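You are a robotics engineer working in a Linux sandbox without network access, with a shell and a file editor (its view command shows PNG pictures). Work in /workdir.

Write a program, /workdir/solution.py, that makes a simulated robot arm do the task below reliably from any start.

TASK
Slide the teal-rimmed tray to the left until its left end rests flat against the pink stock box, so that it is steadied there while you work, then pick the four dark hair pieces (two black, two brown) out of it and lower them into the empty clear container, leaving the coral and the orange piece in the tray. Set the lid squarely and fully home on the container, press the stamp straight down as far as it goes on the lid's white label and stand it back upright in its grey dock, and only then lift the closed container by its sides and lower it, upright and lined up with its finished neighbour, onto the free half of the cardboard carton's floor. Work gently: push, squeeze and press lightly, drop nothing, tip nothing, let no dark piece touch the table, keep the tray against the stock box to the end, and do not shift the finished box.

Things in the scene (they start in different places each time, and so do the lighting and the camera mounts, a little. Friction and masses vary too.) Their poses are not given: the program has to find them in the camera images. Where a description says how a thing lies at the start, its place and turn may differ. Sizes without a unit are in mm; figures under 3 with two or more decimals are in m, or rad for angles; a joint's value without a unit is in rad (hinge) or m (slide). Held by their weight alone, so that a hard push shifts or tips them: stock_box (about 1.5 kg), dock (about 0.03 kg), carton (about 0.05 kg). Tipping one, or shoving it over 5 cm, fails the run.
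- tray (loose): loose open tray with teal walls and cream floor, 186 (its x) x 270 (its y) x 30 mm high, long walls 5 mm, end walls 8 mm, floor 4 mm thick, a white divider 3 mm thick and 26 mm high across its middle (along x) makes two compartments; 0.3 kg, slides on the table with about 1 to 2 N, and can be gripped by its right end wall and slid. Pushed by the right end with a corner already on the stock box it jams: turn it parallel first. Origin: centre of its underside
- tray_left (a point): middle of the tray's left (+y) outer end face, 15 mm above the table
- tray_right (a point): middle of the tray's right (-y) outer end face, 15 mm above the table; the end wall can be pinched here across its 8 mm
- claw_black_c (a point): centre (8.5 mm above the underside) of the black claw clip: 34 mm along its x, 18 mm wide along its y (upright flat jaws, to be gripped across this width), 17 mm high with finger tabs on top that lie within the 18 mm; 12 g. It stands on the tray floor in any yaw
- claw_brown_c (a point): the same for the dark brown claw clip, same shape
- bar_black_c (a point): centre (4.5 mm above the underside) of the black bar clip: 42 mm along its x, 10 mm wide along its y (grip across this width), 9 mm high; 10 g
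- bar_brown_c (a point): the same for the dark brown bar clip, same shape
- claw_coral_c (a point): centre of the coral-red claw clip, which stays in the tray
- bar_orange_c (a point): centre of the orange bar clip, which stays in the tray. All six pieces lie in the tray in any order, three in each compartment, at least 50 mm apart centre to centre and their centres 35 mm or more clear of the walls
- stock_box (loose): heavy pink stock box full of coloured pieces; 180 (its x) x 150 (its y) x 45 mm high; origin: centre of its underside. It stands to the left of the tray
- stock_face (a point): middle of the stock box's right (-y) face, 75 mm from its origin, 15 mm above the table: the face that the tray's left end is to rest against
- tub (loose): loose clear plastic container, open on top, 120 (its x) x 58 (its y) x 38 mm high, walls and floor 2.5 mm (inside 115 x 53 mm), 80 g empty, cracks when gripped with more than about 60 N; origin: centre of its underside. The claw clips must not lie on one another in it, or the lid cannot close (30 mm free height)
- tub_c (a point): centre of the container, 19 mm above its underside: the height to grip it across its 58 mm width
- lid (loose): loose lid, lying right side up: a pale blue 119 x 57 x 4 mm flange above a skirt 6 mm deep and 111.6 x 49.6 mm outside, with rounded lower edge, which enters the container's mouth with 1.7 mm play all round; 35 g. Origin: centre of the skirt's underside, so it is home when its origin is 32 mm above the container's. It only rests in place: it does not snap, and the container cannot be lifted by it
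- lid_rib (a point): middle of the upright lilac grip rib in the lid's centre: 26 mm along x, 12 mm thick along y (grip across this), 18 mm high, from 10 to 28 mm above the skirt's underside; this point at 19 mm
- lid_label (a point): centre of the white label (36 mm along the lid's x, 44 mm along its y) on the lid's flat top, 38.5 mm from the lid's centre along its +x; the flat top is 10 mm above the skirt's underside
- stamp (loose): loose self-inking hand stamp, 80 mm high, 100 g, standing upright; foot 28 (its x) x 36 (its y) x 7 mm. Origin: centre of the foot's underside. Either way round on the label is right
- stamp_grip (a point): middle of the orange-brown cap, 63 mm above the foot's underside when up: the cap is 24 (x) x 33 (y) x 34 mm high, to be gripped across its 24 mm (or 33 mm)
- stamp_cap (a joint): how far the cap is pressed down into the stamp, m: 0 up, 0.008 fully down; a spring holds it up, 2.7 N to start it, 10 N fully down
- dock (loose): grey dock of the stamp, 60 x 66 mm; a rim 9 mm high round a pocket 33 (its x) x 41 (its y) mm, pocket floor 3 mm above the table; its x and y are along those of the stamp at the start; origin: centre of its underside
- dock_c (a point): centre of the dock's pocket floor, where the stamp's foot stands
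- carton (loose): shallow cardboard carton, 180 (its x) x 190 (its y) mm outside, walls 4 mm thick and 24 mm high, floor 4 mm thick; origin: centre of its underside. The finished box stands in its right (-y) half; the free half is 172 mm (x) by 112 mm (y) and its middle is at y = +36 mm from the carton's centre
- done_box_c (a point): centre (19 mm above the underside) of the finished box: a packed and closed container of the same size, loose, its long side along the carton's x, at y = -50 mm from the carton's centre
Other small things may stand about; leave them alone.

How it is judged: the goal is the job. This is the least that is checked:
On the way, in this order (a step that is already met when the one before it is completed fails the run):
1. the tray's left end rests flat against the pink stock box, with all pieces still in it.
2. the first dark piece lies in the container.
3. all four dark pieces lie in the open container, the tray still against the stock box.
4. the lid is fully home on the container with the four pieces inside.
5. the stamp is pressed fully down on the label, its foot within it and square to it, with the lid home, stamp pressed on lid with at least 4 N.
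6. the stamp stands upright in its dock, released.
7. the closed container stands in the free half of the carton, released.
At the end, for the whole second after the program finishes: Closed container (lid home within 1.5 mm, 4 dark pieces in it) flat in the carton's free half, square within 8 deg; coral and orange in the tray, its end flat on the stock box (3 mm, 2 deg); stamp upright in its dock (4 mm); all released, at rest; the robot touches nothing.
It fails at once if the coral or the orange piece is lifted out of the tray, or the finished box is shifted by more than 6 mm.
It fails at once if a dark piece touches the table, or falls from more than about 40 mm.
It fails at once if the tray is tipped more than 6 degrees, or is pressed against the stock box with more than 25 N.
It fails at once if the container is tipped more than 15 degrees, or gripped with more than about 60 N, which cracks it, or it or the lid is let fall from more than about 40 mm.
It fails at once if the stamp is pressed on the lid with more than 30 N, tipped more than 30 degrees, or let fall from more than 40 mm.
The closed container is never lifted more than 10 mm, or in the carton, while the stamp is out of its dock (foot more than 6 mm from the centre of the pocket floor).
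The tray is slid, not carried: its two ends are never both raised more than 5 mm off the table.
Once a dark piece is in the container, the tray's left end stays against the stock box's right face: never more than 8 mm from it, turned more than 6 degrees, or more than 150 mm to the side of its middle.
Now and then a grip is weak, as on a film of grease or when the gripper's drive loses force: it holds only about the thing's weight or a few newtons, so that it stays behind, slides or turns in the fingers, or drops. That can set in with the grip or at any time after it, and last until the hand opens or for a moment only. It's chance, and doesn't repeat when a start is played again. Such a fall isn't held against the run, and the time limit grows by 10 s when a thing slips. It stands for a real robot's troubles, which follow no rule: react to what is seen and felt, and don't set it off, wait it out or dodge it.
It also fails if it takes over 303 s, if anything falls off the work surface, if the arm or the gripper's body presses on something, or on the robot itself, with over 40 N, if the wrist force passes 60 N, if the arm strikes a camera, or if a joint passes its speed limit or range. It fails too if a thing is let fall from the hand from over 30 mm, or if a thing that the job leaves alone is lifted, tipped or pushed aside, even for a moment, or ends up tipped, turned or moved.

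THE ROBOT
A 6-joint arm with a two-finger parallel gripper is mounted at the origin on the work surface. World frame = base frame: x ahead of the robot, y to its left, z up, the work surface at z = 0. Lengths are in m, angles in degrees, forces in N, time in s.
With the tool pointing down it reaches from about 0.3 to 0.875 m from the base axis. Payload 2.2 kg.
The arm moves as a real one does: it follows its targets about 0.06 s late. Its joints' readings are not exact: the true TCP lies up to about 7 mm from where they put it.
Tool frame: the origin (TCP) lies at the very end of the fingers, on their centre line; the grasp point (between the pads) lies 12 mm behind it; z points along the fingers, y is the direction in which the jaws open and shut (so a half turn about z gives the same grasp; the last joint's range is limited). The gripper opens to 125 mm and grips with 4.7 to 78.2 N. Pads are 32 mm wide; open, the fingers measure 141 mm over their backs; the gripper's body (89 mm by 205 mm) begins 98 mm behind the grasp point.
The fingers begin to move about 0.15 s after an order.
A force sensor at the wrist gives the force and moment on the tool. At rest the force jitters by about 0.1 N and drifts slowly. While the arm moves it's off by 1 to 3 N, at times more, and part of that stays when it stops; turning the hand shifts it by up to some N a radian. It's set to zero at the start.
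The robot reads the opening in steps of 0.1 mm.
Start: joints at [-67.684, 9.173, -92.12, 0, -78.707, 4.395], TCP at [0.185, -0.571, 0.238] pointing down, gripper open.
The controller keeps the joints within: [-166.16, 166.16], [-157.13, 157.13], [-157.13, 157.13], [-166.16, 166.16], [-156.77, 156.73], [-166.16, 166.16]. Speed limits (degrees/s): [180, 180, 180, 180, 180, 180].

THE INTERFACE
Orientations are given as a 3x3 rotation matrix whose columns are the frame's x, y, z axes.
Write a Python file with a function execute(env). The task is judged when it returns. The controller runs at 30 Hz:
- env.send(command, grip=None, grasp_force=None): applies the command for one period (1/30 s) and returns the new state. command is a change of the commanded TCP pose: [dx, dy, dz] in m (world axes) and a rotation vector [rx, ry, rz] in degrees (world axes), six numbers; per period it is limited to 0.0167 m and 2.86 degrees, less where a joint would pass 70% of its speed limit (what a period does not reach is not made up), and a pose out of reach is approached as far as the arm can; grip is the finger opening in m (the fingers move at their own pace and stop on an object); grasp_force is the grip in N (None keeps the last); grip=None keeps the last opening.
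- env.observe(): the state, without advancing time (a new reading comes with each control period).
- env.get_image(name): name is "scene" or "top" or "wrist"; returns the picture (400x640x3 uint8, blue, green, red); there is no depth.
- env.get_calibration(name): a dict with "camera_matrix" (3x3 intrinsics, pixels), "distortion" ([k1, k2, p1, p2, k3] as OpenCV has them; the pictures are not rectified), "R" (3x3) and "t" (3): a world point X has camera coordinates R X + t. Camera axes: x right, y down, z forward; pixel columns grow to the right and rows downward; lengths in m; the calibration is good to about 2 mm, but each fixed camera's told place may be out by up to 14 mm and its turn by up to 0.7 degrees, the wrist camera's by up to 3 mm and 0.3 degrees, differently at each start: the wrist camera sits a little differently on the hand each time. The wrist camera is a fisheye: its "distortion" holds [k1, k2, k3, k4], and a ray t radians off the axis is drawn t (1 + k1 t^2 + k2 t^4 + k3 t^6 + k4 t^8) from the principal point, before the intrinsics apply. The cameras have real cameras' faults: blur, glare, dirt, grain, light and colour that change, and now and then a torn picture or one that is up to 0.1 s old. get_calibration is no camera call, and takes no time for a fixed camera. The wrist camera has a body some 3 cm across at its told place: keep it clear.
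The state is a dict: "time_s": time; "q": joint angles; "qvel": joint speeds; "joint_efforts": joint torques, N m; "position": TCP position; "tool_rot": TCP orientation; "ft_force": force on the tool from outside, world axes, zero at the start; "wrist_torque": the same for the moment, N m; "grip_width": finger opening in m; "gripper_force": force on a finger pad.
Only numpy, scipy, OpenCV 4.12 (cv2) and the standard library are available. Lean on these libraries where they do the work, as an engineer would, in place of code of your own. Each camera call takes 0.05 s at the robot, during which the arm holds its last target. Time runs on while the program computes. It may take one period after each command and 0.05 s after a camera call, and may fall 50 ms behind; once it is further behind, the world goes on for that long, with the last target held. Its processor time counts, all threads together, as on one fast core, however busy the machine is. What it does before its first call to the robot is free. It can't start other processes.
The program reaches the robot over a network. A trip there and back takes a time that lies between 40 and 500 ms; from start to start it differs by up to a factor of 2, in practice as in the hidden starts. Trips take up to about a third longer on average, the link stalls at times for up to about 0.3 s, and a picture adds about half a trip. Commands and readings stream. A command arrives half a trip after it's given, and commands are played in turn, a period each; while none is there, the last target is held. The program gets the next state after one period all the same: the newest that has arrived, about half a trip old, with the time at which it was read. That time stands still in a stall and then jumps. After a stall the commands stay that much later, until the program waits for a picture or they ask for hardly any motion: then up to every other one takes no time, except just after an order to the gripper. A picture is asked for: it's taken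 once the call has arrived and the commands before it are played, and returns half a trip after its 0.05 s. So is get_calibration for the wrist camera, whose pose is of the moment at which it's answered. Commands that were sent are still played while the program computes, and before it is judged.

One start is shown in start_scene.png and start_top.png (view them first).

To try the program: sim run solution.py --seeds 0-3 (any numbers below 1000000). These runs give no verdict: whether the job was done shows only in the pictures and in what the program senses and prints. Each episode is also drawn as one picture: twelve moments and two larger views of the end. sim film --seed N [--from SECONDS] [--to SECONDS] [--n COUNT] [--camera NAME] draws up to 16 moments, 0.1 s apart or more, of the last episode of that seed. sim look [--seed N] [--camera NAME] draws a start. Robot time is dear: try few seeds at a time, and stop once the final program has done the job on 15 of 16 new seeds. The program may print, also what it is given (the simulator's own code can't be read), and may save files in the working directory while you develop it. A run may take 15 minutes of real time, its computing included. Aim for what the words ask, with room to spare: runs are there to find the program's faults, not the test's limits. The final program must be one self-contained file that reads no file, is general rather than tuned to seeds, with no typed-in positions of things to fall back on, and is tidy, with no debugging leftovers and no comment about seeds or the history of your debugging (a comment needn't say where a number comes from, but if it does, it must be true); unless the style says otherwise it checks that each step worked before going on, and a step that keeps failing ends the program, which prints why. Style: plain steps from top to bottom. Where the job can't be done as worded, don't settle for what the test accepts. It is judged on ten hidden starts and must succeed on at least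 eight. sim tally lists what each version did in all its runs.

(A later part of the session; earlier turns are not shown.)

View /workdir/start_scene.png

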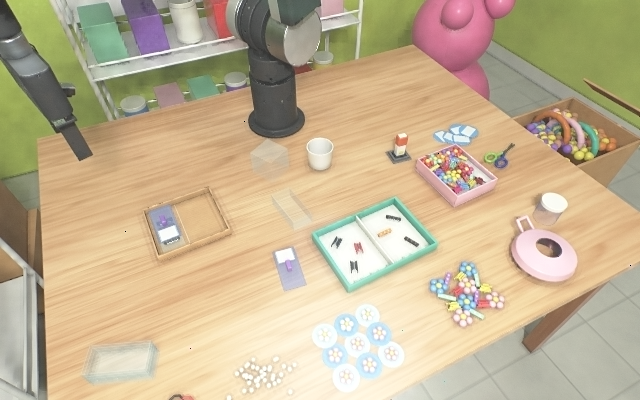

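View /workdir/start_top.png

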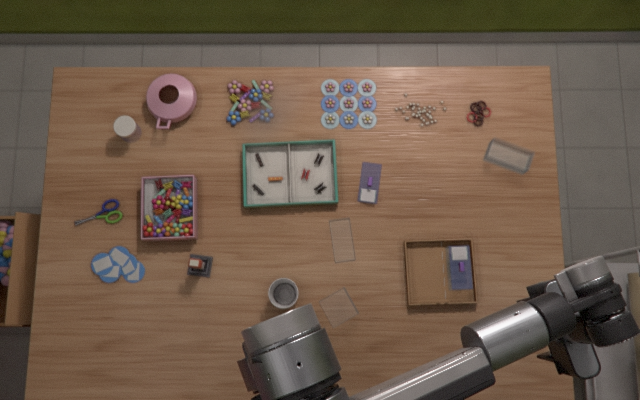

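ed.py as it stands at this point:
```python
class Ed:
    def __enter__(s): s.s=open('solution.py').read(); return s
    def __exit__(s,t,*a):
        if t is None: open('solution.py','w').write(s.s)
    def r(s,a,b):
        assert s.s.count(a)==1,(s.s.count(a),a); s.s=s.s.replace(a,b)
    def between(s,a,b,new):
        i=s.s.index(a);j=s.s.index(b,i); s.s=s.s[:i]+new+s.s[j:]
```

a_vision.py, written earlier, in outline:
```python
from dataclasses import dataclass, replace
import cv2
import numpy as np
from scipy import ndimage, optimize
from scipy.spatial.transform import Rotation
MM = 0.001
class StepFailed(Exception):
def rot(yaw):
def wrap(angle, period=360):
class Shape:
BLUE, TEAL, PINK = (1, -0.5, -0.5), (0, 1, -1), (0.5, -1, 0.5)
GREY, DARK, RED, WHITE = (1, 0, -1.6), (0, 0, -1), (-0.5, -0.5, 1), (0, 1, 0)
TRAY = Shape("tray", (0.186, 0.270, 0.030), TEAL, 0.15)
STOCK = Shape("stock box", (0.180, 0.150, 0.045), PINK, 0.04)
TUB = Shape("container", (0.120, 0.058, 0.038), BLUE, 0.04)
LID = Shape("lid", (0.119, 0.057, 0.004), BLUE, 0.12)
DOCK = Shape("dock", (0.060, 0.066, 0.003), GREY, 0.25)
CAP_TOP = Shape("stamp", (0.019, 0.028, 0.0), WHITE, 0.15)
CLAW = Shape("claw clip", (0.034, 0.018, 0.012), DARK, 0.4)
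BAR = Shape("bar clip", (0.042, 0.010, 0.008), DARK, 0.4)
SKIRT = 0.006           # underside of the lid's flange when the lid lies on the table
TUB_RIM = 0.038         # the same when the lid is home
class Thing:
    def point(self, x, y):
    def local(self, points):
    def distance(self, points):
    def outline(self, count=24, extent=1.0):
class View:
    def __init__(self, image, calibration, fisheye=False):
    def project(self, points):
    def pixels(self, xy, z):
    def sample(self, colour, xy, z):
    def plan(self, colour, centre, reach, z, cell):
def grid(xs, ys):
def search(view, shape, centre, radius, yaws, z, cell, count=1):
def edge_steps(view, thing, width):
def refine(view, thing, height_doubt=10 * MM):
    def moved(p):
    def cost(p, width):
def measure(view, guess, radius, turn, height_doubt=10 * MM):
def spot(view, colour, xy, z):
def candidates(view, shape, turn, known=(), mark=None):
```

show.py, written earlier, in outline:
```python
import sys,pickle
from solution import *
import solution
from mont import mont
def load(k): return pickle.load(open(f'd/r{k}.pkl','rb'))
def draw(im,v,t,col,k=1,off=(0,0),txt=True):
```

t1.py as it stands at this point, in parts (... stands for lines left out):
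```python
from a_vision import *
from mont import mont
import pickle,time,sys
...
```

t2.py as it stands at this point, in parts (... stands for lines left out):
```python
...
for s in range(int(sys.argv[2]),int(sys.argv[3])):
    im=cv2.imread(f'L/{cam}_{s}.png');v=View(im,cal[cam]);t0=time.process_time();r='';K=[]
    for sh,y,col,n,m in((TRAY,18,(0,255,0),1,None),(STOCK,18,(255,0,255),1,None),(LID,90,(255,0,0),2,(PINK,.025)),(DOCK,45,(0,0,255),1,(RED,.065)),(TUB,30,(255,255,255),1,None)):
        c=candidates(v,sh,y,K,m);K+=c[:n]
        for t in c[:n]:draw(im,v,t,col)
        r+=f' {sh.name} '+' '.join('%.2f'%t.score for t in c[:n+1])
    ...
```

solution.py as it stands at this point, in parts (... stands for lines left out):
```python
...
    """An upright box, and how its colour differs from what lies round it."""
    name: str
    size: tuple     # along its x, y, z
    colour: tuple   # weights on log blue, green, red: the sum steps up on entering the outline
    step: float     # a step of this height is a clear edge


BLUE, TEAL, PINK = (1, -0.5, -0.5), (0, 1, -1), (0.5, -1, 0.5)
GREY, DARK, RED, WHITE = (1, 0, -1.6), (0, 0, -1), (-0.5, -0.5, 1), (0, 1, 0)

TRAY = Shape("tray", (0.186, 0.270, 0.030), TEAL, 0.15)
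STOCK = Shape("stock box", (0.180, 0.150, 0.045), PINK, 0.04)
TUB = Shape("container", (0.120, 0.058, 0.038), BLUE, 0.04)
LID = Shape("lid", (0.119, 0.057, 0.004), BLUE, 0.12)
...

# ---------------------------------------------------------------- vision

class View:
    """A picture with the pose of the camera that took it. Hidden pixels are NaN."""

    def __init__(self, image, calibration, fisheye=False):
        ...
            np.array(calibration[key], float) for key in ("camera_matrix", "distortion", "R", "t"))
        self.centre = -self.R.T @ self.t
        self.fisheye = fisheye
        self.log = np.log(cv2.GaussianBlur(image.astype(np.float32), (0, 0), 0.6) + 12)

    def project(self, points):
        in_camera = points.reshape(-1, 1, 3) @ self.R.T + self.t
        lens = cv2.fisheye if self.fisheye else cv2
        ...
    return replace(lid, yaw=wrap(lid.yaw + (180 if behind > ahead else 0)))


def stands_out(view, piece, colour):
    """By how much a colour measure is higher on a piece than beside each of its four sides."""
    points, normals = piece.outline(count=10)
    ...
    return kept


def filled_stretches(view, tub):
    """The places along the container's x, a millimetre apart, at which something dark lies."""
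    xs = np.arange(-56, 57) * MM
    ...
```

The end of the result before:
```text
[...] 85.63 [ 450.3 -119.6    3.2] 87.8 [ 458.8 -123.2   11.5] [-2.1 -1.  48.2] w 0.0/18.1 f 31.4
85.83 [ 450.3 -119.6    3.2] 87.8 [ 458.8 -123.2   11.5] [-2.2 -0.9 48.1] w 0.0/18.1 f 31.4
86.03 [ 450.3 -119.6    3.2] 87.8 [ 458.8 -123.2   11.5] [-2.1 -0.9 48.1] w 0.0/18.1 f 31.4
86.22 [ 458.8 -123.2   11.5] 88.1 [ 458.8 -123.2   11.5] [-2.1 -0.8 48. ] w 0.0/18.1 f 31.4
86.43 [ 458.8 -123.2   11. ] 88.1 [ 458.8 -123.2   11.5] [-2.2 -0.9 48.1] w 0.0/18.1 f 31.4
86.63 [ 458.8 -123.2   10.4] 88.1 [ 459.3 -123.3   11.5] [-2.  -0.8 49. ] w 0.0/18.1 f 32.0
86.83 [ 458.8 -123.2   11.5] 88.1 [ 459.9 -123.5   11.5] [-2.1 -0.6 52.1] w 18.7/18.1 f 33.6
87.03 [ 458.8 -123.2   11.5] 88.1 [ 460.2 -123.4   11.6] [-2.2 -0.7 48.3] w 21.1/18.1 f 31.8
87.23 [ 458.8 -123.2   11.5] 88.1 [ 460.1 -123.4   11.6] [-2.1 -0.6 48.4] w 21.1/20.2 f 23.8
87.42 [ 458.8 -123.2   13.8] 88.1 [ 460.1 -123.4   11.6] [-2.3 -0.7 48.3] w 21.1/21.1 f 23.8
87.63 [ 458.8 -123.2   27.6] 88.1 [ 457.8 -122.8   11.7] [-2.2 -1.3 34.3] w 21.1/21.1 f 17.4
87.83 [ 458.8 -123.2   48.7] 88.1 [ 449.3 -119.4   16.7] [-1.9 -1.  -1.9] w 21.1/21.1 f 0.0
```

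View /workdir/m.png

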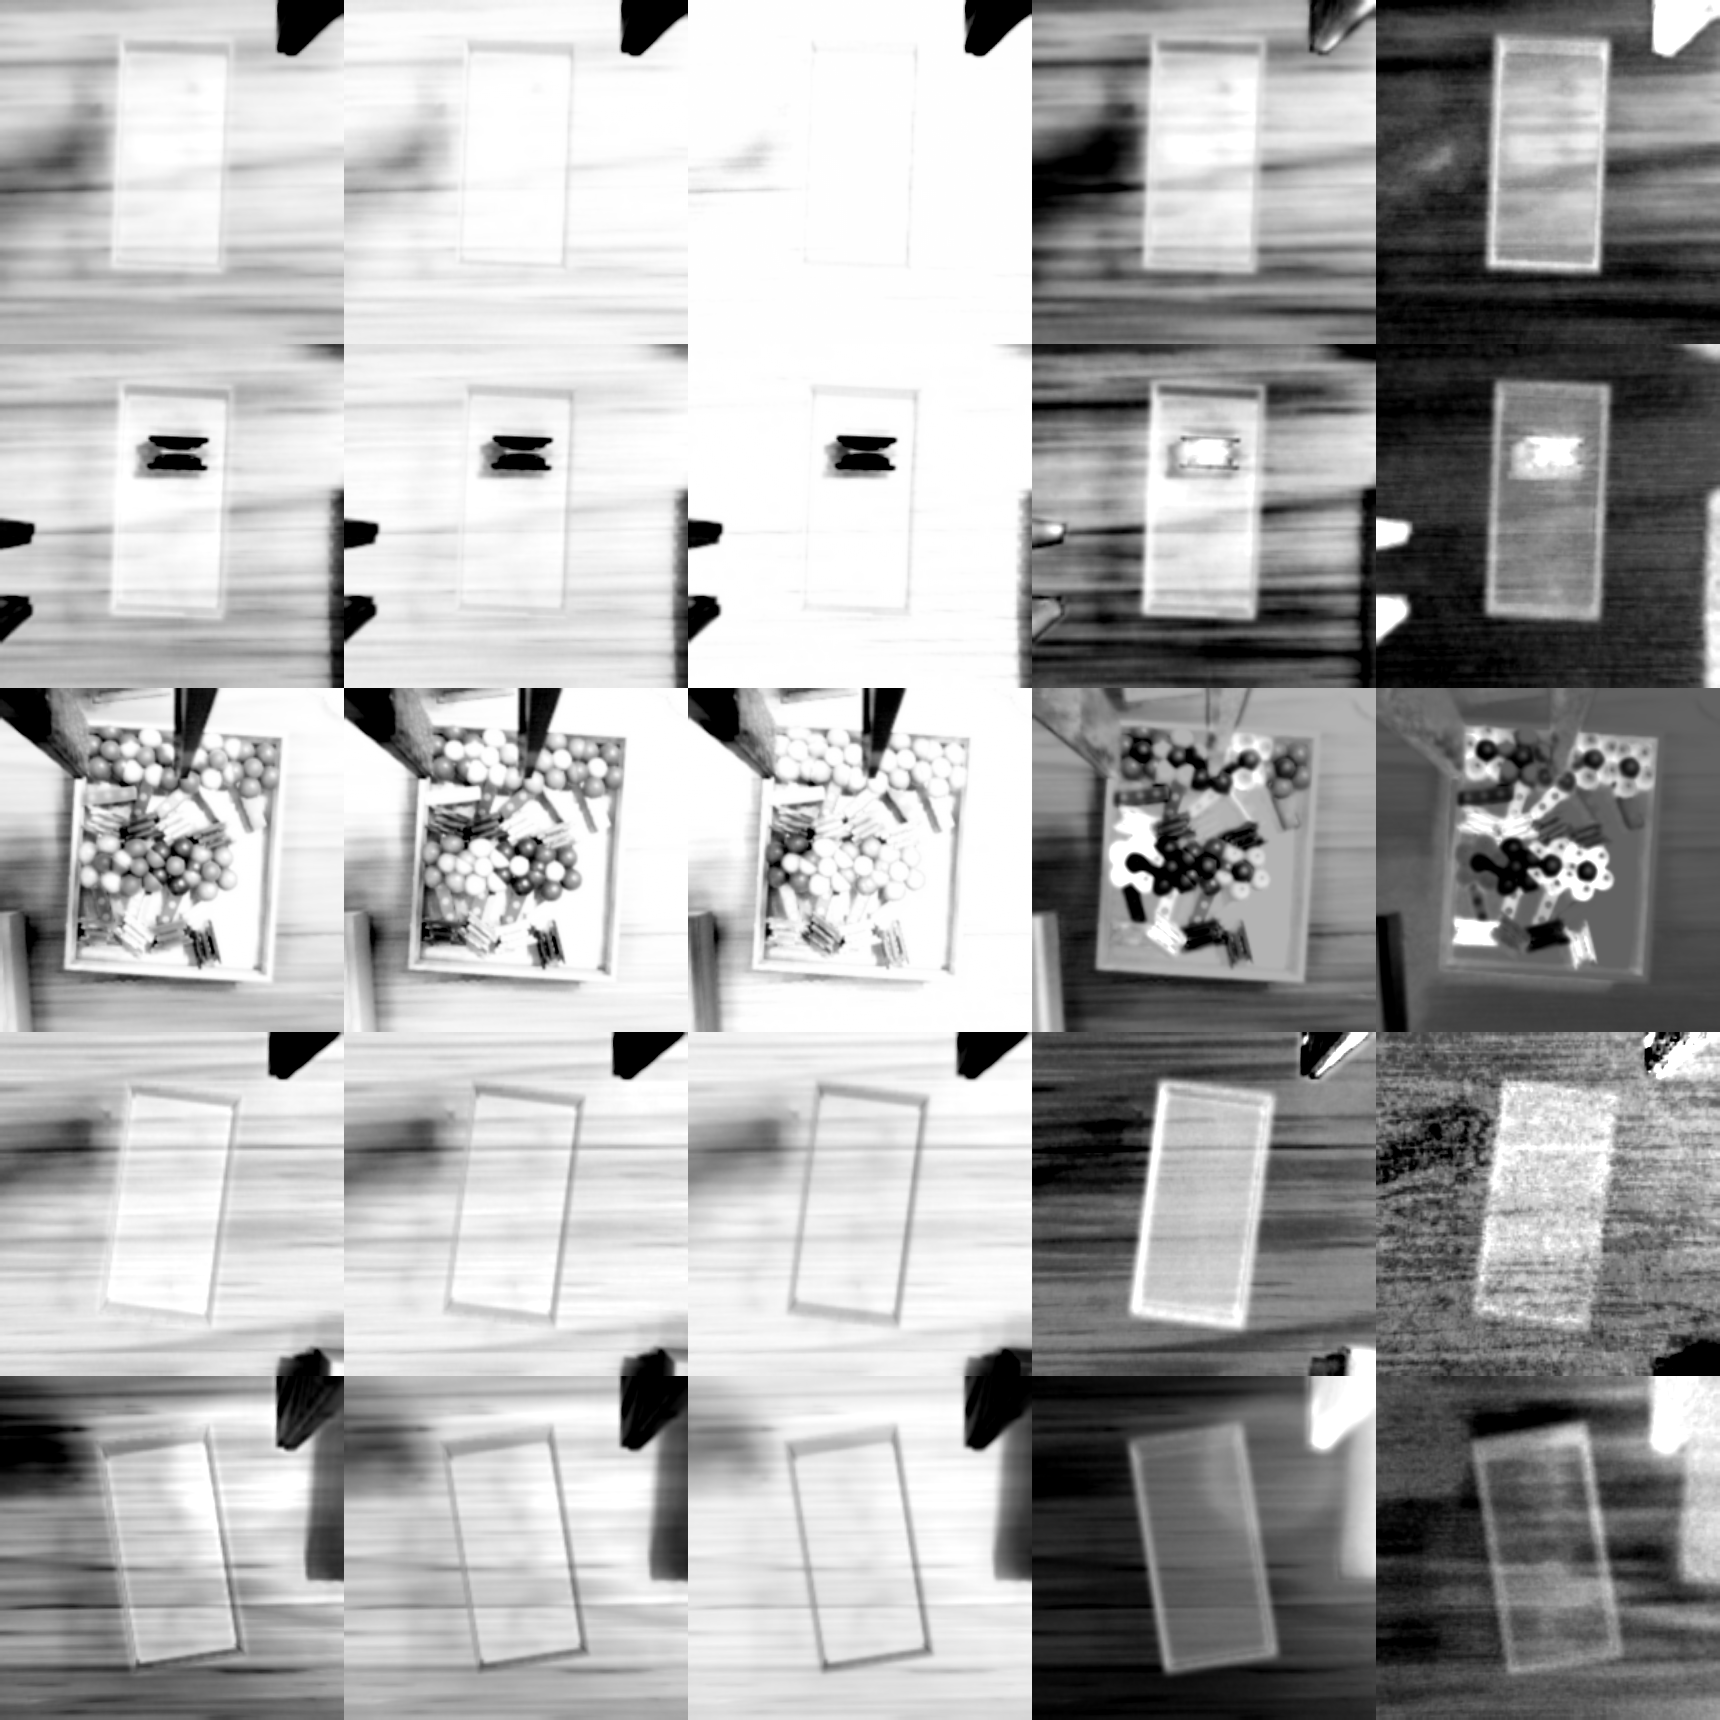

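```bash
cd /workdir; python3 - <<'E'
from ed import *
with Ed() as e:
    e.between("BLUE, TEAL, PINK =","TRAY = ",'''BLUE, TEAL, PINK, RED = (1, 0, 0, -1), (0, 1, -1, 0), (0.5, -1, 0.5, 0), (-0.5, -0.5, 1, 0)
ROSE, GREY, DARK, WHITE = (1.5, -1, 0.5, -1), (1, 0, -0.7, -1), (0, -1, 0, 0), (0, 1, 0, 0)

''')
    e.r("PINK, 0.04","ROSE, 0.10")
    e.r("# weights on log blue, green, red: the sum","# weights on View.log: the sum")
    e.r("        self.log = np.log(cv2.GaussianBlur(image.astype(np.float32), (0, 0), 0.6) + 12)\n",
'''        log = np.log(cv2.GaussianBlur(image.astype(np.float32), (0, 0), 0.6) + 12)
        self.log = np.dstack([log, blue_of_wood(log)])
''')
    e.r('''class View:
    """A picture with the pose of the camera that took it. Hidden pixels are NaN."""''','''def blue_of_wood(log):
    """The blue that bare table has at each pixel's brightness.

    Taking it from the real blue cancels the wood's grain, even where the picture is burnt out.
    """
    light = (log[..., 1] + log[..., 2]) / 2
    blue, bright = log[60:250:3, 170:470:3, 0], light[60:250:3, 170:470:3]
    tint = blue - bright
    wood = (np.abs(tint - np.median(tint)) < 0.12) & (bright > np.median(bright) - 0.5)
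    blue, bright = (np.percentile(v[wood], (3, 15, 35, 60, 85)) for v in (blue, bright))
    rises = np.clip(np.diff(blue), np.diff(bright), 5 * np.diff(bright))
    tints = blue[0] + np.append(0, np.cumsum(rises)) - bright
    return light + np.interp(light, bright, tints).astype(np.float32)


class View:
    """A picture with the pose of the camera that took it.

    log holds the logarithms of blue, green, red and the blue of wood; hidden pixels are NaN.
    """''')
    e.between("def stands_out","def filled_stretches",'''def darkness(view, piece):
    """How much darker a piece is than what lies beside it; 0 if it is coral or orange."""
    points, normals = piece.outline(count=10)
    drops = []
    for channel in np.eye(4)[1:3]:
        beside = np.ma.masked_invalid(view.sample(channel, points + 7 * MM * normals, piece.z))
        sides = np.sort(np.ma.median(beside, axis=1).compressed())
        if len(sides) < 3:
            return 0.0
        drops.append(sides - np.percentile(patch(view, piece, channel, piece.z + 0.008, 0.8), 35))
    green, red = drops
    return green[:2].mean() if 0.6 * green[-2] < red[-2] < 1.3 * green[-2] else 0.0


def dark_pieces(view, centre, radius, z, count=1):
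    """The black or brown pieces within radius of centre, clearest first."""
    found = []
    for shape in (CLAW, BAR):
        for piece in search(view, shape, centre, radius, range(-90, 90, 6), z, 1.2 * MM, count):
            contrast = darkness(view, piece)
            if contrast > 0.15:
                piece = refine(view, piece, 0.0)
                found.append(replace(piece, score=(piece.score + np.tanh(contrast / 0.5)) / 2))
    kept = []
    for piece in sorted(found, key=lambda piece: -piece.score):
        if piece.score > 0.3 and all(other.distance(piece.xy) > 0.006 for other in kept):
            kept.append(piece)
    return kept


''')
E
sed -i 's/from a_vision/from solution/' t1.py; sed -i 's/candidates(v,sh,y,K,m)/candidates(v,sh,y,K)/' t2.py
cat >> show.py <<'E'
def mk(D,r):
    v=View(r['im'],r['cal'],True);s=min(D['log'],key=lambda l:abs(l[1]['time_s']-r['t']))[1]
    h=np.zeros((400,640),np.uint8);h[262:]=1
    for side in(1,-1):
        f=np.array(list(product((-0.019, 0.019), side*(s['grip_width']/2+np.array([-.002,.013])), (0.002, -0.1))))
        cv2.fillConvexPoly(h,cv2.convexHull(v.project(s['position']+f@s['tool_rot'].T).astype(np.int32)),1)
    v.log[h>0]=np.nan;return v
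E
cat > t5.py <<'E'
from show import *
out=[]
for k in sys.argv[1:]:
    D=load(k)
    for r in D['views']:
        if len(r['fits'])!=1 or r['t']>145:continue
        f=r['fits'][0];o=Thing(SH[f[0]],*f[1:]);v=mk(D,r)
        n=measure(v,replace(o,z=0 if f[0]!='lid' else o.z),.045,10);P=[]
        if f[0]=='tray':P=[p for p in dark_pieces(v,n.xy,.15,.004,10) if n.distance(p.xy)<-.009]
        if f[0]=='container':P=[p for p in dark_pieces(v,n.xy,.06,.0025,5) if n.distance(p.xy)<-.004]
        print(k,round(r['t']),f[0],n.xy*1e3,(n.xy-o.xy)*1e3,'yaw %.1f z %.1f %.2f->%.2f'%(n.yaw,n.z*1e3,o.score,n.score),' '.join('%s%.2f'%(p.shape.name[0],p.score) for p in P))
        if f[0] in('tray','container','stock box') and (k=='64948' or r['t']>45):out.append(tile(r,[n]+P,k=1))
mont(out[:48],6,'m2.png')
E
python3 t2.py top 0 40 m.png >o1 & python3 t5.py 64948 53964 28735 16607 53481; wait; cat o1
```

View /workdir/m2.png

```text
64948 7 lid [ 437.5 -473.2] [ 0.  -0.3] yaw -1.3 z 38.7 0.70->0.87 
64948 9 lid [ 434.8 -474.1] [0.1 0. ] yaw -1.2 z 40.4 0.88->0.97 
64948 11 lid [ 435.4 -478. ] [ 0.1 -0.1] yaw -1.4 z 40.0 0.92->0.96 
64948 14 lid [ 602.4 -165. ] [-0.1  0.1] yaw 67.4 z 1.9 0.93->0.96 
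64948 15 lid [ 602.5 -165.3] [-0.   0.1] yaw 67.3 z 1.5 0.93->0.95 
64948 18 container [ 406.  -119.3] [-8.4 -1.2] yaw -2.3 z -7.9 0.53->0.84 
64948 19 container [ 403.8 -117.5] [-11.3   0.4] yaw -2.3 z -15.0 0.54->0.83 
64948 29 dock [325.5 299.6] [0.2 0.6] yaw 6.0 z -7.4 0.52->0.63 
64948 30 dock [326.2 299.9] [0.1 0.5] yaw 6.4 z -7.0 0.60->0.71 
64948 33 stock box [484.4 337.5] [-6.6  2.9] yaw -3.5 z -4.9 0.56->0.69 
64948 33 stock box [484.5 337.8] [-6.7  2.7] yaw -3.6 z -4.8 0.60->0.67 
64948 36 tray [630.3  82.8] [-0.  0.] yaw 3.5 z -8.2 0.65->0.65 b0.68 b0.57 c0.52 c0.49 c0.36
64948 37 tray [630.1  83. ] [-0.  0.] yaw 3.4 z -8.1 0.66->0.66 b0.65 c0.53 b0.53 c0.50 c0.31 c0.30
64948 48 tray [487.6 127.6] [-0.  0.] yaw -1.6 z -7.0 0.75->0.75 b0.60 b0.58 c0.57 c0.51 c0.34
64948 51 claw clip [457.4 204.8] [1.5 0.2] yaw 10.9 z -9.9 0.24->0.32 
64948 68 container [ 406.7 -118.7] [-8.1 -0.7] yaw -2.5 z -5.5 0.75->0.92 c0.72
64948 70 claw clip [441.7  81.9] [ 0.2 -0.1] yaw -22.0 z -7.0 0.41->0.45 
64948 80 container [ 406.8 -119.1] [-7.9 -0.8] yaw -2.4 z -4.3 0.71->0.90 c0.70
64948 81 container [ 407.2 -118.5] [-7.7 -0.3] yaw -2.5 z -4.2 0.77->0.88 c0.70
64948 90 container [ 389.6 -117. ] [-25.7  -0.3] yaw -1.8 z 1.1 0.41->0.85 c0.63
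64948 109 container [ 389.5 -117.6] [-28.1   1. ] yaw -0.7 z 0.5 0.34->0.48 b0.68 c0.59
64948 126 container [ 389.9 -116.9] [-26.3  -0.2] yaw -1.5 z 2.7 0.39->0.85 b0.71 b0.70 c0.66
64948 129 container [ 385.8 -117.5] [-31.8   0.2] yaw -1.8 z -5.1 0.39->0.78 c0.67 b0.66 b0.66
64948 131 container [ 388.9 -117.7] [-28.7  -0.1] yaw -2.0 z -1.1 0.42->0.68 b0.69 b0.66 c0.63
64948 132 container [ 390.1 -115.2] [-27.7   2.5] yaw -1.1 z 1.3 0.44->0.78 c0.69 b0.61 b0.50
64948 134 container [ 384.4 -115.4] [-31.1  -0.7] yaw -1.4 z -4.5 0.29->0.50 c0.60 b0.57 b0.44
53964 8 lid [ 437.1 -456.2] [ 0. -0.] yaw 5.9 z 38.7 0.99->1.00 
53964 10 lid [ 436.2 -456.4] [-0.  -0.1] yaw 5.5 z 38.8 0.99->1.00 
53964 12 lid [ 435.3 -458.1] [-0. -0.] yaw 5.9 z 38.8 1.00->1.00 
53964 15 lid [ 619.2 -197.3] [-0.3 -0.1] yaw -2.9 z 2.3 0.98->0.99 
53964 17 lid [ 619.7 -197. ] [-0.2  0.1] yaw -2.7 z 2.5 0.98->0.99 
53964 19 container [ 414.2 -241.5] [-0.1 -0.1] yaw 5.8 z -2.2 0.96->1.00 
53964 21 container [ 414.4 -240.4] [-0.1 -0.1] yaw 6.0 z -2.6 0.97->1.00 
53964 32 dock [418.1 275.8] [ 0.  -0.1] yaw -17.2 z -6.8 0.94->0.93 
53964 33 dock [418.4 275.2] [ 0. -0.] yaw -17.3 z -8.0 0.94->0.92 
53964 35 stock box [557.4 396.5] [0.2 0.2] yaw 1.6 z -2.9 0.98->0.99 
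53964 36 stock box [558.  396.7] [0.3 0.2] yaw 1.4 z -3.0 0.98->0.99 
53964 39 tray [613.5  31.7] [ 0.3 -0. ] yaw -3.2 z -5.0 0.98->0.98 b0.88 c0.84 c0.83 b0.73 b0.56 b0.55 b0.53 c0.41
53964 41 tray [613.4  32.5] [ 0. -0.] yaw -3.0 z -5.3 0.99->0.99 b0.87 c0.82 c0.81 b0.71 b0.52 c0.48 b0.35 c0.32
53964 52 tray [577.7 189.4] [-0. -0.] yaw 1.7 z -5.0 0.98->0.98 b0.84 c0.83 c0.73 b0.72 c0.57 b0.57 b0.40
53964 75 container [ 414.6 -241.1] [-0.1 -0.1] yaw 5.8 z -3.6 0.96->1.00 b0.90 c0.40
53964 78 claw clip [572.5 234.5] [0.1 0.1] yaw 55.8 z -4.5 0.64->0.64 
53964 93 container [ 414.5 -241.3] [-0.3 -0.1] yaw 5.8 z -3.5 0.96->1.00 b0.89 c0.78
53964 113 container [ 414.5 -241.6] [-0.1 -0.1] yaw 5.8 z -3.3 0.96->1.00 b0.88 c0.79 c0.77
53964 134 container [ 414.7 -241.1] [-0.1 -0.1] yaw 5.8 z -3.5 0.96->1.00 b0.83 b0.83 c0.77 c0.76
53964 137 container [ 414.4 -240.9] [ 0.2 -0.1] yaw 5.5 z -3.8 0.96->0.99 b0.86 b0.85 c0.77 c0.77
53964 138 container [ 414.3 -241.1] [-0.1 -0.3] yaw 6.0 z -3.7 0.97->1.00 b0.87 b0.85 c0.79 c0.76
28735 7 lid [ 411.8 -494.2] [0.1 0. ] yaw -3.5 z 38.4 0.99->0.99 
28735 9 lid [ 407.3 -492.4] [0. 0.] yaw -3.3 z 40.2 0.98->0.99 
28735 12 lid [ 405.1 -497.2] [-0. -0.] yaw -3.6 z 40.7 0.99->1.00 
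28735 15 lid [ 575.8 -249.1] [0.  0.1] yaw 86.4 z 1.4 0.99->1.00 
28735 16 lid [ 575.6 -249.3] [0. 0.] yaw 86.5 z 0.5 0.99->1.00 
28735 18 container [ 436.7 -243.5] [ 0. -0.] yaw -0.0 z -5.6 1.00->1.00 
28735 20 container [ 437.2 -244.1] [ 0. -0.] yaw -0.1 z -4.8 1.00->1.00 
28735 30 dock [439.8 247.9] [0.  0.1] yaw 12.4 z -9.0 0.95->0.96 
28735 32 dock [440.  247.8] [-0. -0.] yaw 12.5 z -9.2 0.96->0.96 
28735 34 stock box [584.1 324.9] [-0.  0.] yaw 5.1 z -6.2 0.99->0.99 
28735 35 stock box [584.1 324.3] [-0.2  0. ] yaw 5.0 z -6.3 0.98->0.99 
28735 38 tray [486.4  42.2] [-0.  0.] yaw -0.3 z -8.4 0.98->0.98 b0.85 c0.81 b0.81 c0.74 c0.56 b0.47
28735 39 tray [485.8  41.5] [-0.1 -0. ] yaw -0.3 z -8.6 0.97->0.97 b0.86 b0.85 c0.82 c0.72 b0.49 b0.45 b0.43
28735 51 tray [602.3 117.9] [0. 0.] yaw 5.0 z -8.0 0.97->0.97 b0.87 b0.86 c0.81 c0.74 b0.51 b0.50 b0.41
28735 71 container [ 437.4 -244.2] [ 0.1 -0. ] yaw -0.3 z -4.7 1.00->1.00 c0.77
28735 90 container [ 436.9 -244.4] [ 0.1 -0. ] yaw -0.3 z -5.0 1.00->1.00 c0.77 c0.74
28735 109 container [ 437.  -244.1] [ 0.  -0.1] yaw -0.2 z -5.0 1.00->1.00 b0.92 c0.77 c0.75
28735 128 container [ 437.5 -244.5] [ 0.1 -0. ] yaw -0.2 z -4.5 1.00->1.00 b0.92 b0.91 c0.78 c0.73
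28735 130 container [ 437.3 -244.1] [-0. -0.] yaw -0.2 z -5.2 1.00->1.00 b0.92 b0.89 c0.76 c0.75
28735 132 container [ 436.5 -243.8] [ 0. -0.] yaw -0.3 z -5.7 1.00->1.00 b0.93 b0.90 c0.77 c0.73
16607 7 lid [ 475.1 -386.5] [-0. -0.] yaw 5.1 z 36.3 0.95->0.95 
16607 10 lid [ 473.7 -388.7] [0.  0.1] yaw 5.2 z 36.7 0.94->0.95 
16607 12 lid [ 475.7 -392.5] [ 0. -0.] yaw 5.1 z 36.8 0.97->0.97 
16607 15 lid [ 436.4 -135.2] [0. 0.] yaw 8.0 z 3.6 0.97->0.97 
16607 16 lid [ 437.1 -135.7] [-0.1  0.1] yaw 8.1 z 3.6 0.97->0.97 
16607 19 container [ 615.3 -123.4] [ 0.3 -0.2] yaw 9.1 z -2.7 0.93->1.00 
16607 20 container [ 614.9 -123.7] [ 0.2 -0.3] yaw 9.2 z -2.8 0.94->0.99 
16607 31 dock [354.8 296.4] [ 0.1 -0. ] yaw 1.6 z -6.0 0.94->0.93 
16607 32 dock [354.9 296.3] [-0.  -0.1] yaw 1.6 z -6.0 0.95->0.94 
16607 34 stock box [535.  372.1] [0.1 1.7] yaw -2.9 z -3.1 0.92->0.98 
16607 35 stock box [535.3 372. ] [0.2 1.8] yaw -3.1 z -2.6 0.91->0.97 
16607 38 tray [549.3 119.4] [-0.1 -0.1] yaw -4.5 z -3.5 0.89->0.89 b0.58 c0.56 c0.55 b0.53 c0.44 c0.39
16607 39 tray [549.  119.7] [0. 0.] yaw -4.7 z -3.8 0.85->0.85 b0.68 c0.55 c0.55 b0.48 c0.43 c0.36
16607 50 tray [526.6 163.2] [-0. -0.] yaw -2.7 z -4.8 0.75->0.75 b0.84 c0.57 c0.57 b0.48 c0.34
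16607 53 claw clip [485.8 249.1] [0.  0.1] yaw -42.5 z -4.3 0.39->0.41 
16607 70 container [ 615.1 -123.9] [-0.  -0.4] yaw 8.9 z -4.3 0.90->0.99 c0.60
16607 87 container [ 614.9 -124.1] [-0.1 -0.1] yaw 8.8 z -2.5 0.97->1.00 c0.72 c0.68
16607 107 container [ 614.9 -124.1] [-0.1 -0.1] yaw 8.9 z -2.7 0.97->1.00 b0.79 c0.71 c0.67
16607 125 container [ 614.4 -124.3] [-0.1 -0.1] yaw 9.0 z -2.3 0.97->1.00 b0.79 b0.78 c0.72 c0.67
16607 128 container [ 614.4 -123.5] [ 0.2 -0.1] yaw 9.1 z -1.9 0.95->0.99 b0.84 b0.84 c0.70 c0.69
16607 129 container [ 614.6 -123.8] [ 0.2 -0.1] yaw 9.2 z -2.7 0.95->0.99 b0.86 b0.85 c0.71 c0.70
53481 8 lid [ 379.4 -381.3] [0. 0.] yaw 6.6 z 35.9 0.99->0.99 
53481 10 lid [ 381.6 -379.7] [-0. -0.] yaw 6.9 z 36.4 0.99->1.00 
53481 13 lid [ 380.4 -378.9] [-0. -0.] yaw 6.7 z 36.2 0.99->1.00 
53481 15 lid [ 578.7 -250.3] [-0.3 -0.1] yaw -1.4 z 3.1 0.98->1.00 
53481 17 lid [ 578.9 -250.8] [-0.3  0.2] yaw -1.5 z 3.6 0.98->1.00 
53481 19 container [440.1 -82.8] [-0.1 -0.1] yaw -7.5 z -1.7 0.97->1.00 
53481 21 container [439.4 -82.6] [ 0.  -0.2] yaw -7.4 z -1.8 0.98->1.00 
53481 31 dock [321.7 297.2] [ 0. -0.] yaw 1.0 z -8.2 0.96->0.97 
53481 32 dock [321.9 297.3] [0.1 0. ] yaw 0.6 z -7.8 0.96->0.96 
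53481 35 stock box [524.2 389.1] [-0.2  0. ] yaw -1.3 z -3.4 0.98->0.99 
53481 36 stock box [524.6 388.8] [-0.2  0.1] yaw -1.4 z -2.9 0.98->0.99 
53481 38 tray [626.9 125.3] [0. 0.] yaw -4.6 z -5.6 0.97->0.97 b0.92 b0.88 c0.85 c0.74 b0.60 b0.54
53481 40 tray [627.1 125.3] [-0.  0.] yaw -4.5 z -5.3 0.97->0.97 b0.93 b0.90 c0.85 c0.73 b0.61 b0.57 c0.40
53481 51 tray [519.  181.6] [ 0. -0.] yaw -1.6 z -5.6 0.97->0.97 b0.94 b0.91 c0.85 c0.76 b0.57 c0.50
53481 73 container [440.2 -82.7] [0.1 0. ] yaw -7.5 z -1.5 0.98->1.00 c0.80
53481 75 claw clip [565.9 270.2] [-0.   0.1] yaw -27.4 z -5.7 0.67->0.67 
53481 91 container [437.8 -82.9] [ 0.1 -0.1] yaw -7.0 z -1.3 0.98->1.00 c0.84 c0.81
53481 92 container [437.9 -82.8] [-0. -0.] yaw -7.0 z -1.8 0.98->1.00 c0.83 c0.81
53481 93 container [437.6 -82.4] [ 0.1 -0.2] yaw -6.8 z -2.0 0.98->1.00 c0.83 c0.81
53481 114 container [437.9 -82.6] [ 0.2 -0.1] yaw -7.2 z -1.9 0.98->1.00 b0.95 c0.83 c0.81
53481 133 container [434.9 -82.5] [ 0.2 -0.1] yaw -6.5 z -2.1 0.99->1.00 b0.97 b0.94 c0.82 c0.80
53481 134 container [435.  -82.4] [ 0.1 -0.1] yaw -6.4 z -1.9 0.99->1.00 b0.98 b0.94 c0.82 c0.81
53481 136 container [435.5 -82. ] [ 0.  -0.2] yaw -6.4 z -1.5 0.98->1.00 b0.97 b0.95 c0.84 c0.79 c0.60
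0  tray 0.76 0.20 stock box 0.77 0.29 lid 1.45 1.33 1.07 dock 1.17 0.83 container 0.78 0.08 2.8
1  tray 0.90 0.15 stock box 0.92 0.28 lid 1.45 1.35 1.08 dock 1.18 0.86 container 0.96 0.04 3.6
2  tray 0.89 0.17 stock box 0.90 0.33 lid 1.45 1.41 1.08 dock 1.20 0.87 container 0.83 0.07 3.5
3  tray 0.78 0.15 stock box 0.84 0.26 lid 1.43 1.38 1.08 dock 1.10 0.81 container 0.88 0.22 3.5
4  tray 0.86 0.14 stock box 0.97 0.29 lid 1.44 1.37 1.07 dock 1.19 0.80 container 0.95 0.07 3.8
5  tray 0.90 0.14 stock box 0.86 0.30 lid 1.42 1.40 1.06 dock 1.16 0.82 container 0.80 0.06 3.5
6  tray 0.89 0.18 stock box 0.93 0.64 lid 1.44 1.30 1.09 dock 1.22 0.86 container 0.82 -0.02 3.1
7  tray 0.88 0.21 stock box 0.87 0.27 lid 1.45 1.34 1.04 dock 1.19 0.71 container 0.92 0.09 3.4
8  tray 0.91 0.18 stock box 0.96 0.48 lid 1.43 1.34 1.11 dock 1.10 0.78 container 0.85 0.02 3.0
9  tray 0.89 0.17 stock box 0.86 0.32 lid 1.44 1.35 1.03 dock 1.16 0.81 container 0.79 0.34 3.2
10  tray 0.91 0.20 stock box 0.93 0.36 lid 1.45 1.35 1.06 dock 1.21 0.84 container 0.92 0.28 3.0
11  tray 0.73 0.12 stock box 0.68 0.29 lid 1.29 1.23 0.97 dock 0.92 0.81 container 0.50 0.08 3.2
12  tray 0.93 0.15 stock box 0.95 0.30 lid 1.44 1.37 1.08 dock 1.03 0.70 container 0.86 -0.03 2.9
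13  tray 0.88 0.16 stock box 0.65 0.33 lid 1.43 1.34 1.08 dock 1.01 0.85 container 0.87 0.11 2.9
14  tray 0.93 0.17 stock box 0.91 0.24 lid 1.41 1.28 0.92 dock 1.21 0.74 container 0.74 0.06 2.9
15  tray 0.89 0.18 stock box 0.95 0.26 lid 1.44 1.31 1.06 dock 1.13 0.81 container 0.94 0.08 3.0
16  tray 0.85 0.17 stock box 0.97 0.34 lid 1.45 1.34 1.09 dock 1.13 0.84 container 0.90 0.06 3.0
17  tray 0.97 0.17 stock box 0.92 0.31 lid 1.45 1.29 1.09 dock 1.18 0.88 container 0.92 0.08 3.0
18  tray 0.85 0.16 stock box 0.96 0.23 lid 1.46 1.34 1.05 dock 1.23 0.86 container 0.91 0.10 3.2
19  tray 0.90 0.16 stock box 0.96 0.27 lid 1.42 1.35 1.06 dock 1.10 0.82 container 0.95 0.07 3.2
20  tray 0.94 0.17 stock box 0.94 0.37 lid 1.45 1.31 1.07 dock 1.14 0.83 container 0.95 0.03 2.8
21  tray 0.88 0.17 stock box 0.84 0.22 lid 1.42 1.37 1.05 dock 1.23 0.82 container 0.80 0.01 3.0
22  tray 0.87 0.15 stock box 0.82 0.28 lid 1.41 1.25 1.04 dock 1.23 0.85 container 0.79 0.01 3.1
23  tray 0.89 0.17 stock box 0.97 0.29 lid 1.46 1.36 1.01 dock 1.13 0.77 container 0.75 0.02 3.0
24  tray 0.92 0.18 stock box 0.87 0.37 lid 1.44 1.41 1.08 dock 1.24 0.63 container 0.92 0.11 3.1
25  tray 0.78 0.19 stock box 0.86 0.30 lid 1.39 1.32 1.03 dock 1.20 0.71 container 0.85 0.07 3.2
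26  tray 0.91 0.18 stock box 0.95 0.32 lid 1.45 1.38 1.07 dock 1.20 0.69 container 0.94 0.06 3.2
27  tray 0.89 0.16 stock box 0.94 0.22 lid 1.44 1.40 1.07 dock 1.18 0.69 container 0.91 0.28 3.1
28  tray 0.87 0.18 stock box 0.92 0.27 lid 1.45 1.27 1.08 dock 1.13 0.69 container 0.67 0.17 3.1
29  tray 0.91 0.17 stock box 0.87 0.35 lid 1.43 1.23 1.05 dock 1.16 0.84 container 0.91 0.30 3.1
30  tray 0.94 0.16 stock box 0.95 0.33 lid 1.42 1.33 1.11 dock 1.14 0.68 container 0.91 0.28 3.0
31  tray 0.90 0.15 stock box 0.87 0.31 lid 1.42 1.38 1.07 dock 1.17 0.82 container 0.91 0.13 2.4
32  tray 0.89 0.13 stock box 0.69 0.27 lid 1.42 1.31 1.05 dock 0.85 0.83 container 0.88 -0.06 2.4
33  tray 0.91 0.15 stock box 0.93 0.26 lid 1.45 1.26 1.06 dock 1.22 0.75 container 0.93 0.05 2.3
34  tray 0.86 0.15 stock box 0.96 0.35 lid 1.44 1.40 1.06 dock 1.22 0.71 container 0.88 0.08 2.5
35  tray 0.92 0.19 stock box 0.95 0.29 lid 1.43 1.27 1.08 dock 1.15 0.75 container 0.90 0.02 2.4
36  tray 0.87 0.14 stock box 0.96 0.29 lid 1.41 1.38 1.07 dock 1.07 0.74 container 0.87 0.07 2.4
37  tray 0.82 0.22 stock box 0.90 0.34 lid 1.45 1.36 1.09 dock 1.05 0.85 container 0.11 -0.02 2.3
38  tray 0.91 0.19 stock box 0.97 0.32 lid 1.45 1.39 1.08 dock 1.23 0.67 container 0.64 0.05 2.4
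39  tray 0.76 0.17 stock box 0.94 0.30 lid 1.25 1.22 1.05 dock 1.13 0.84 container 0.73 0.02 2.4
```

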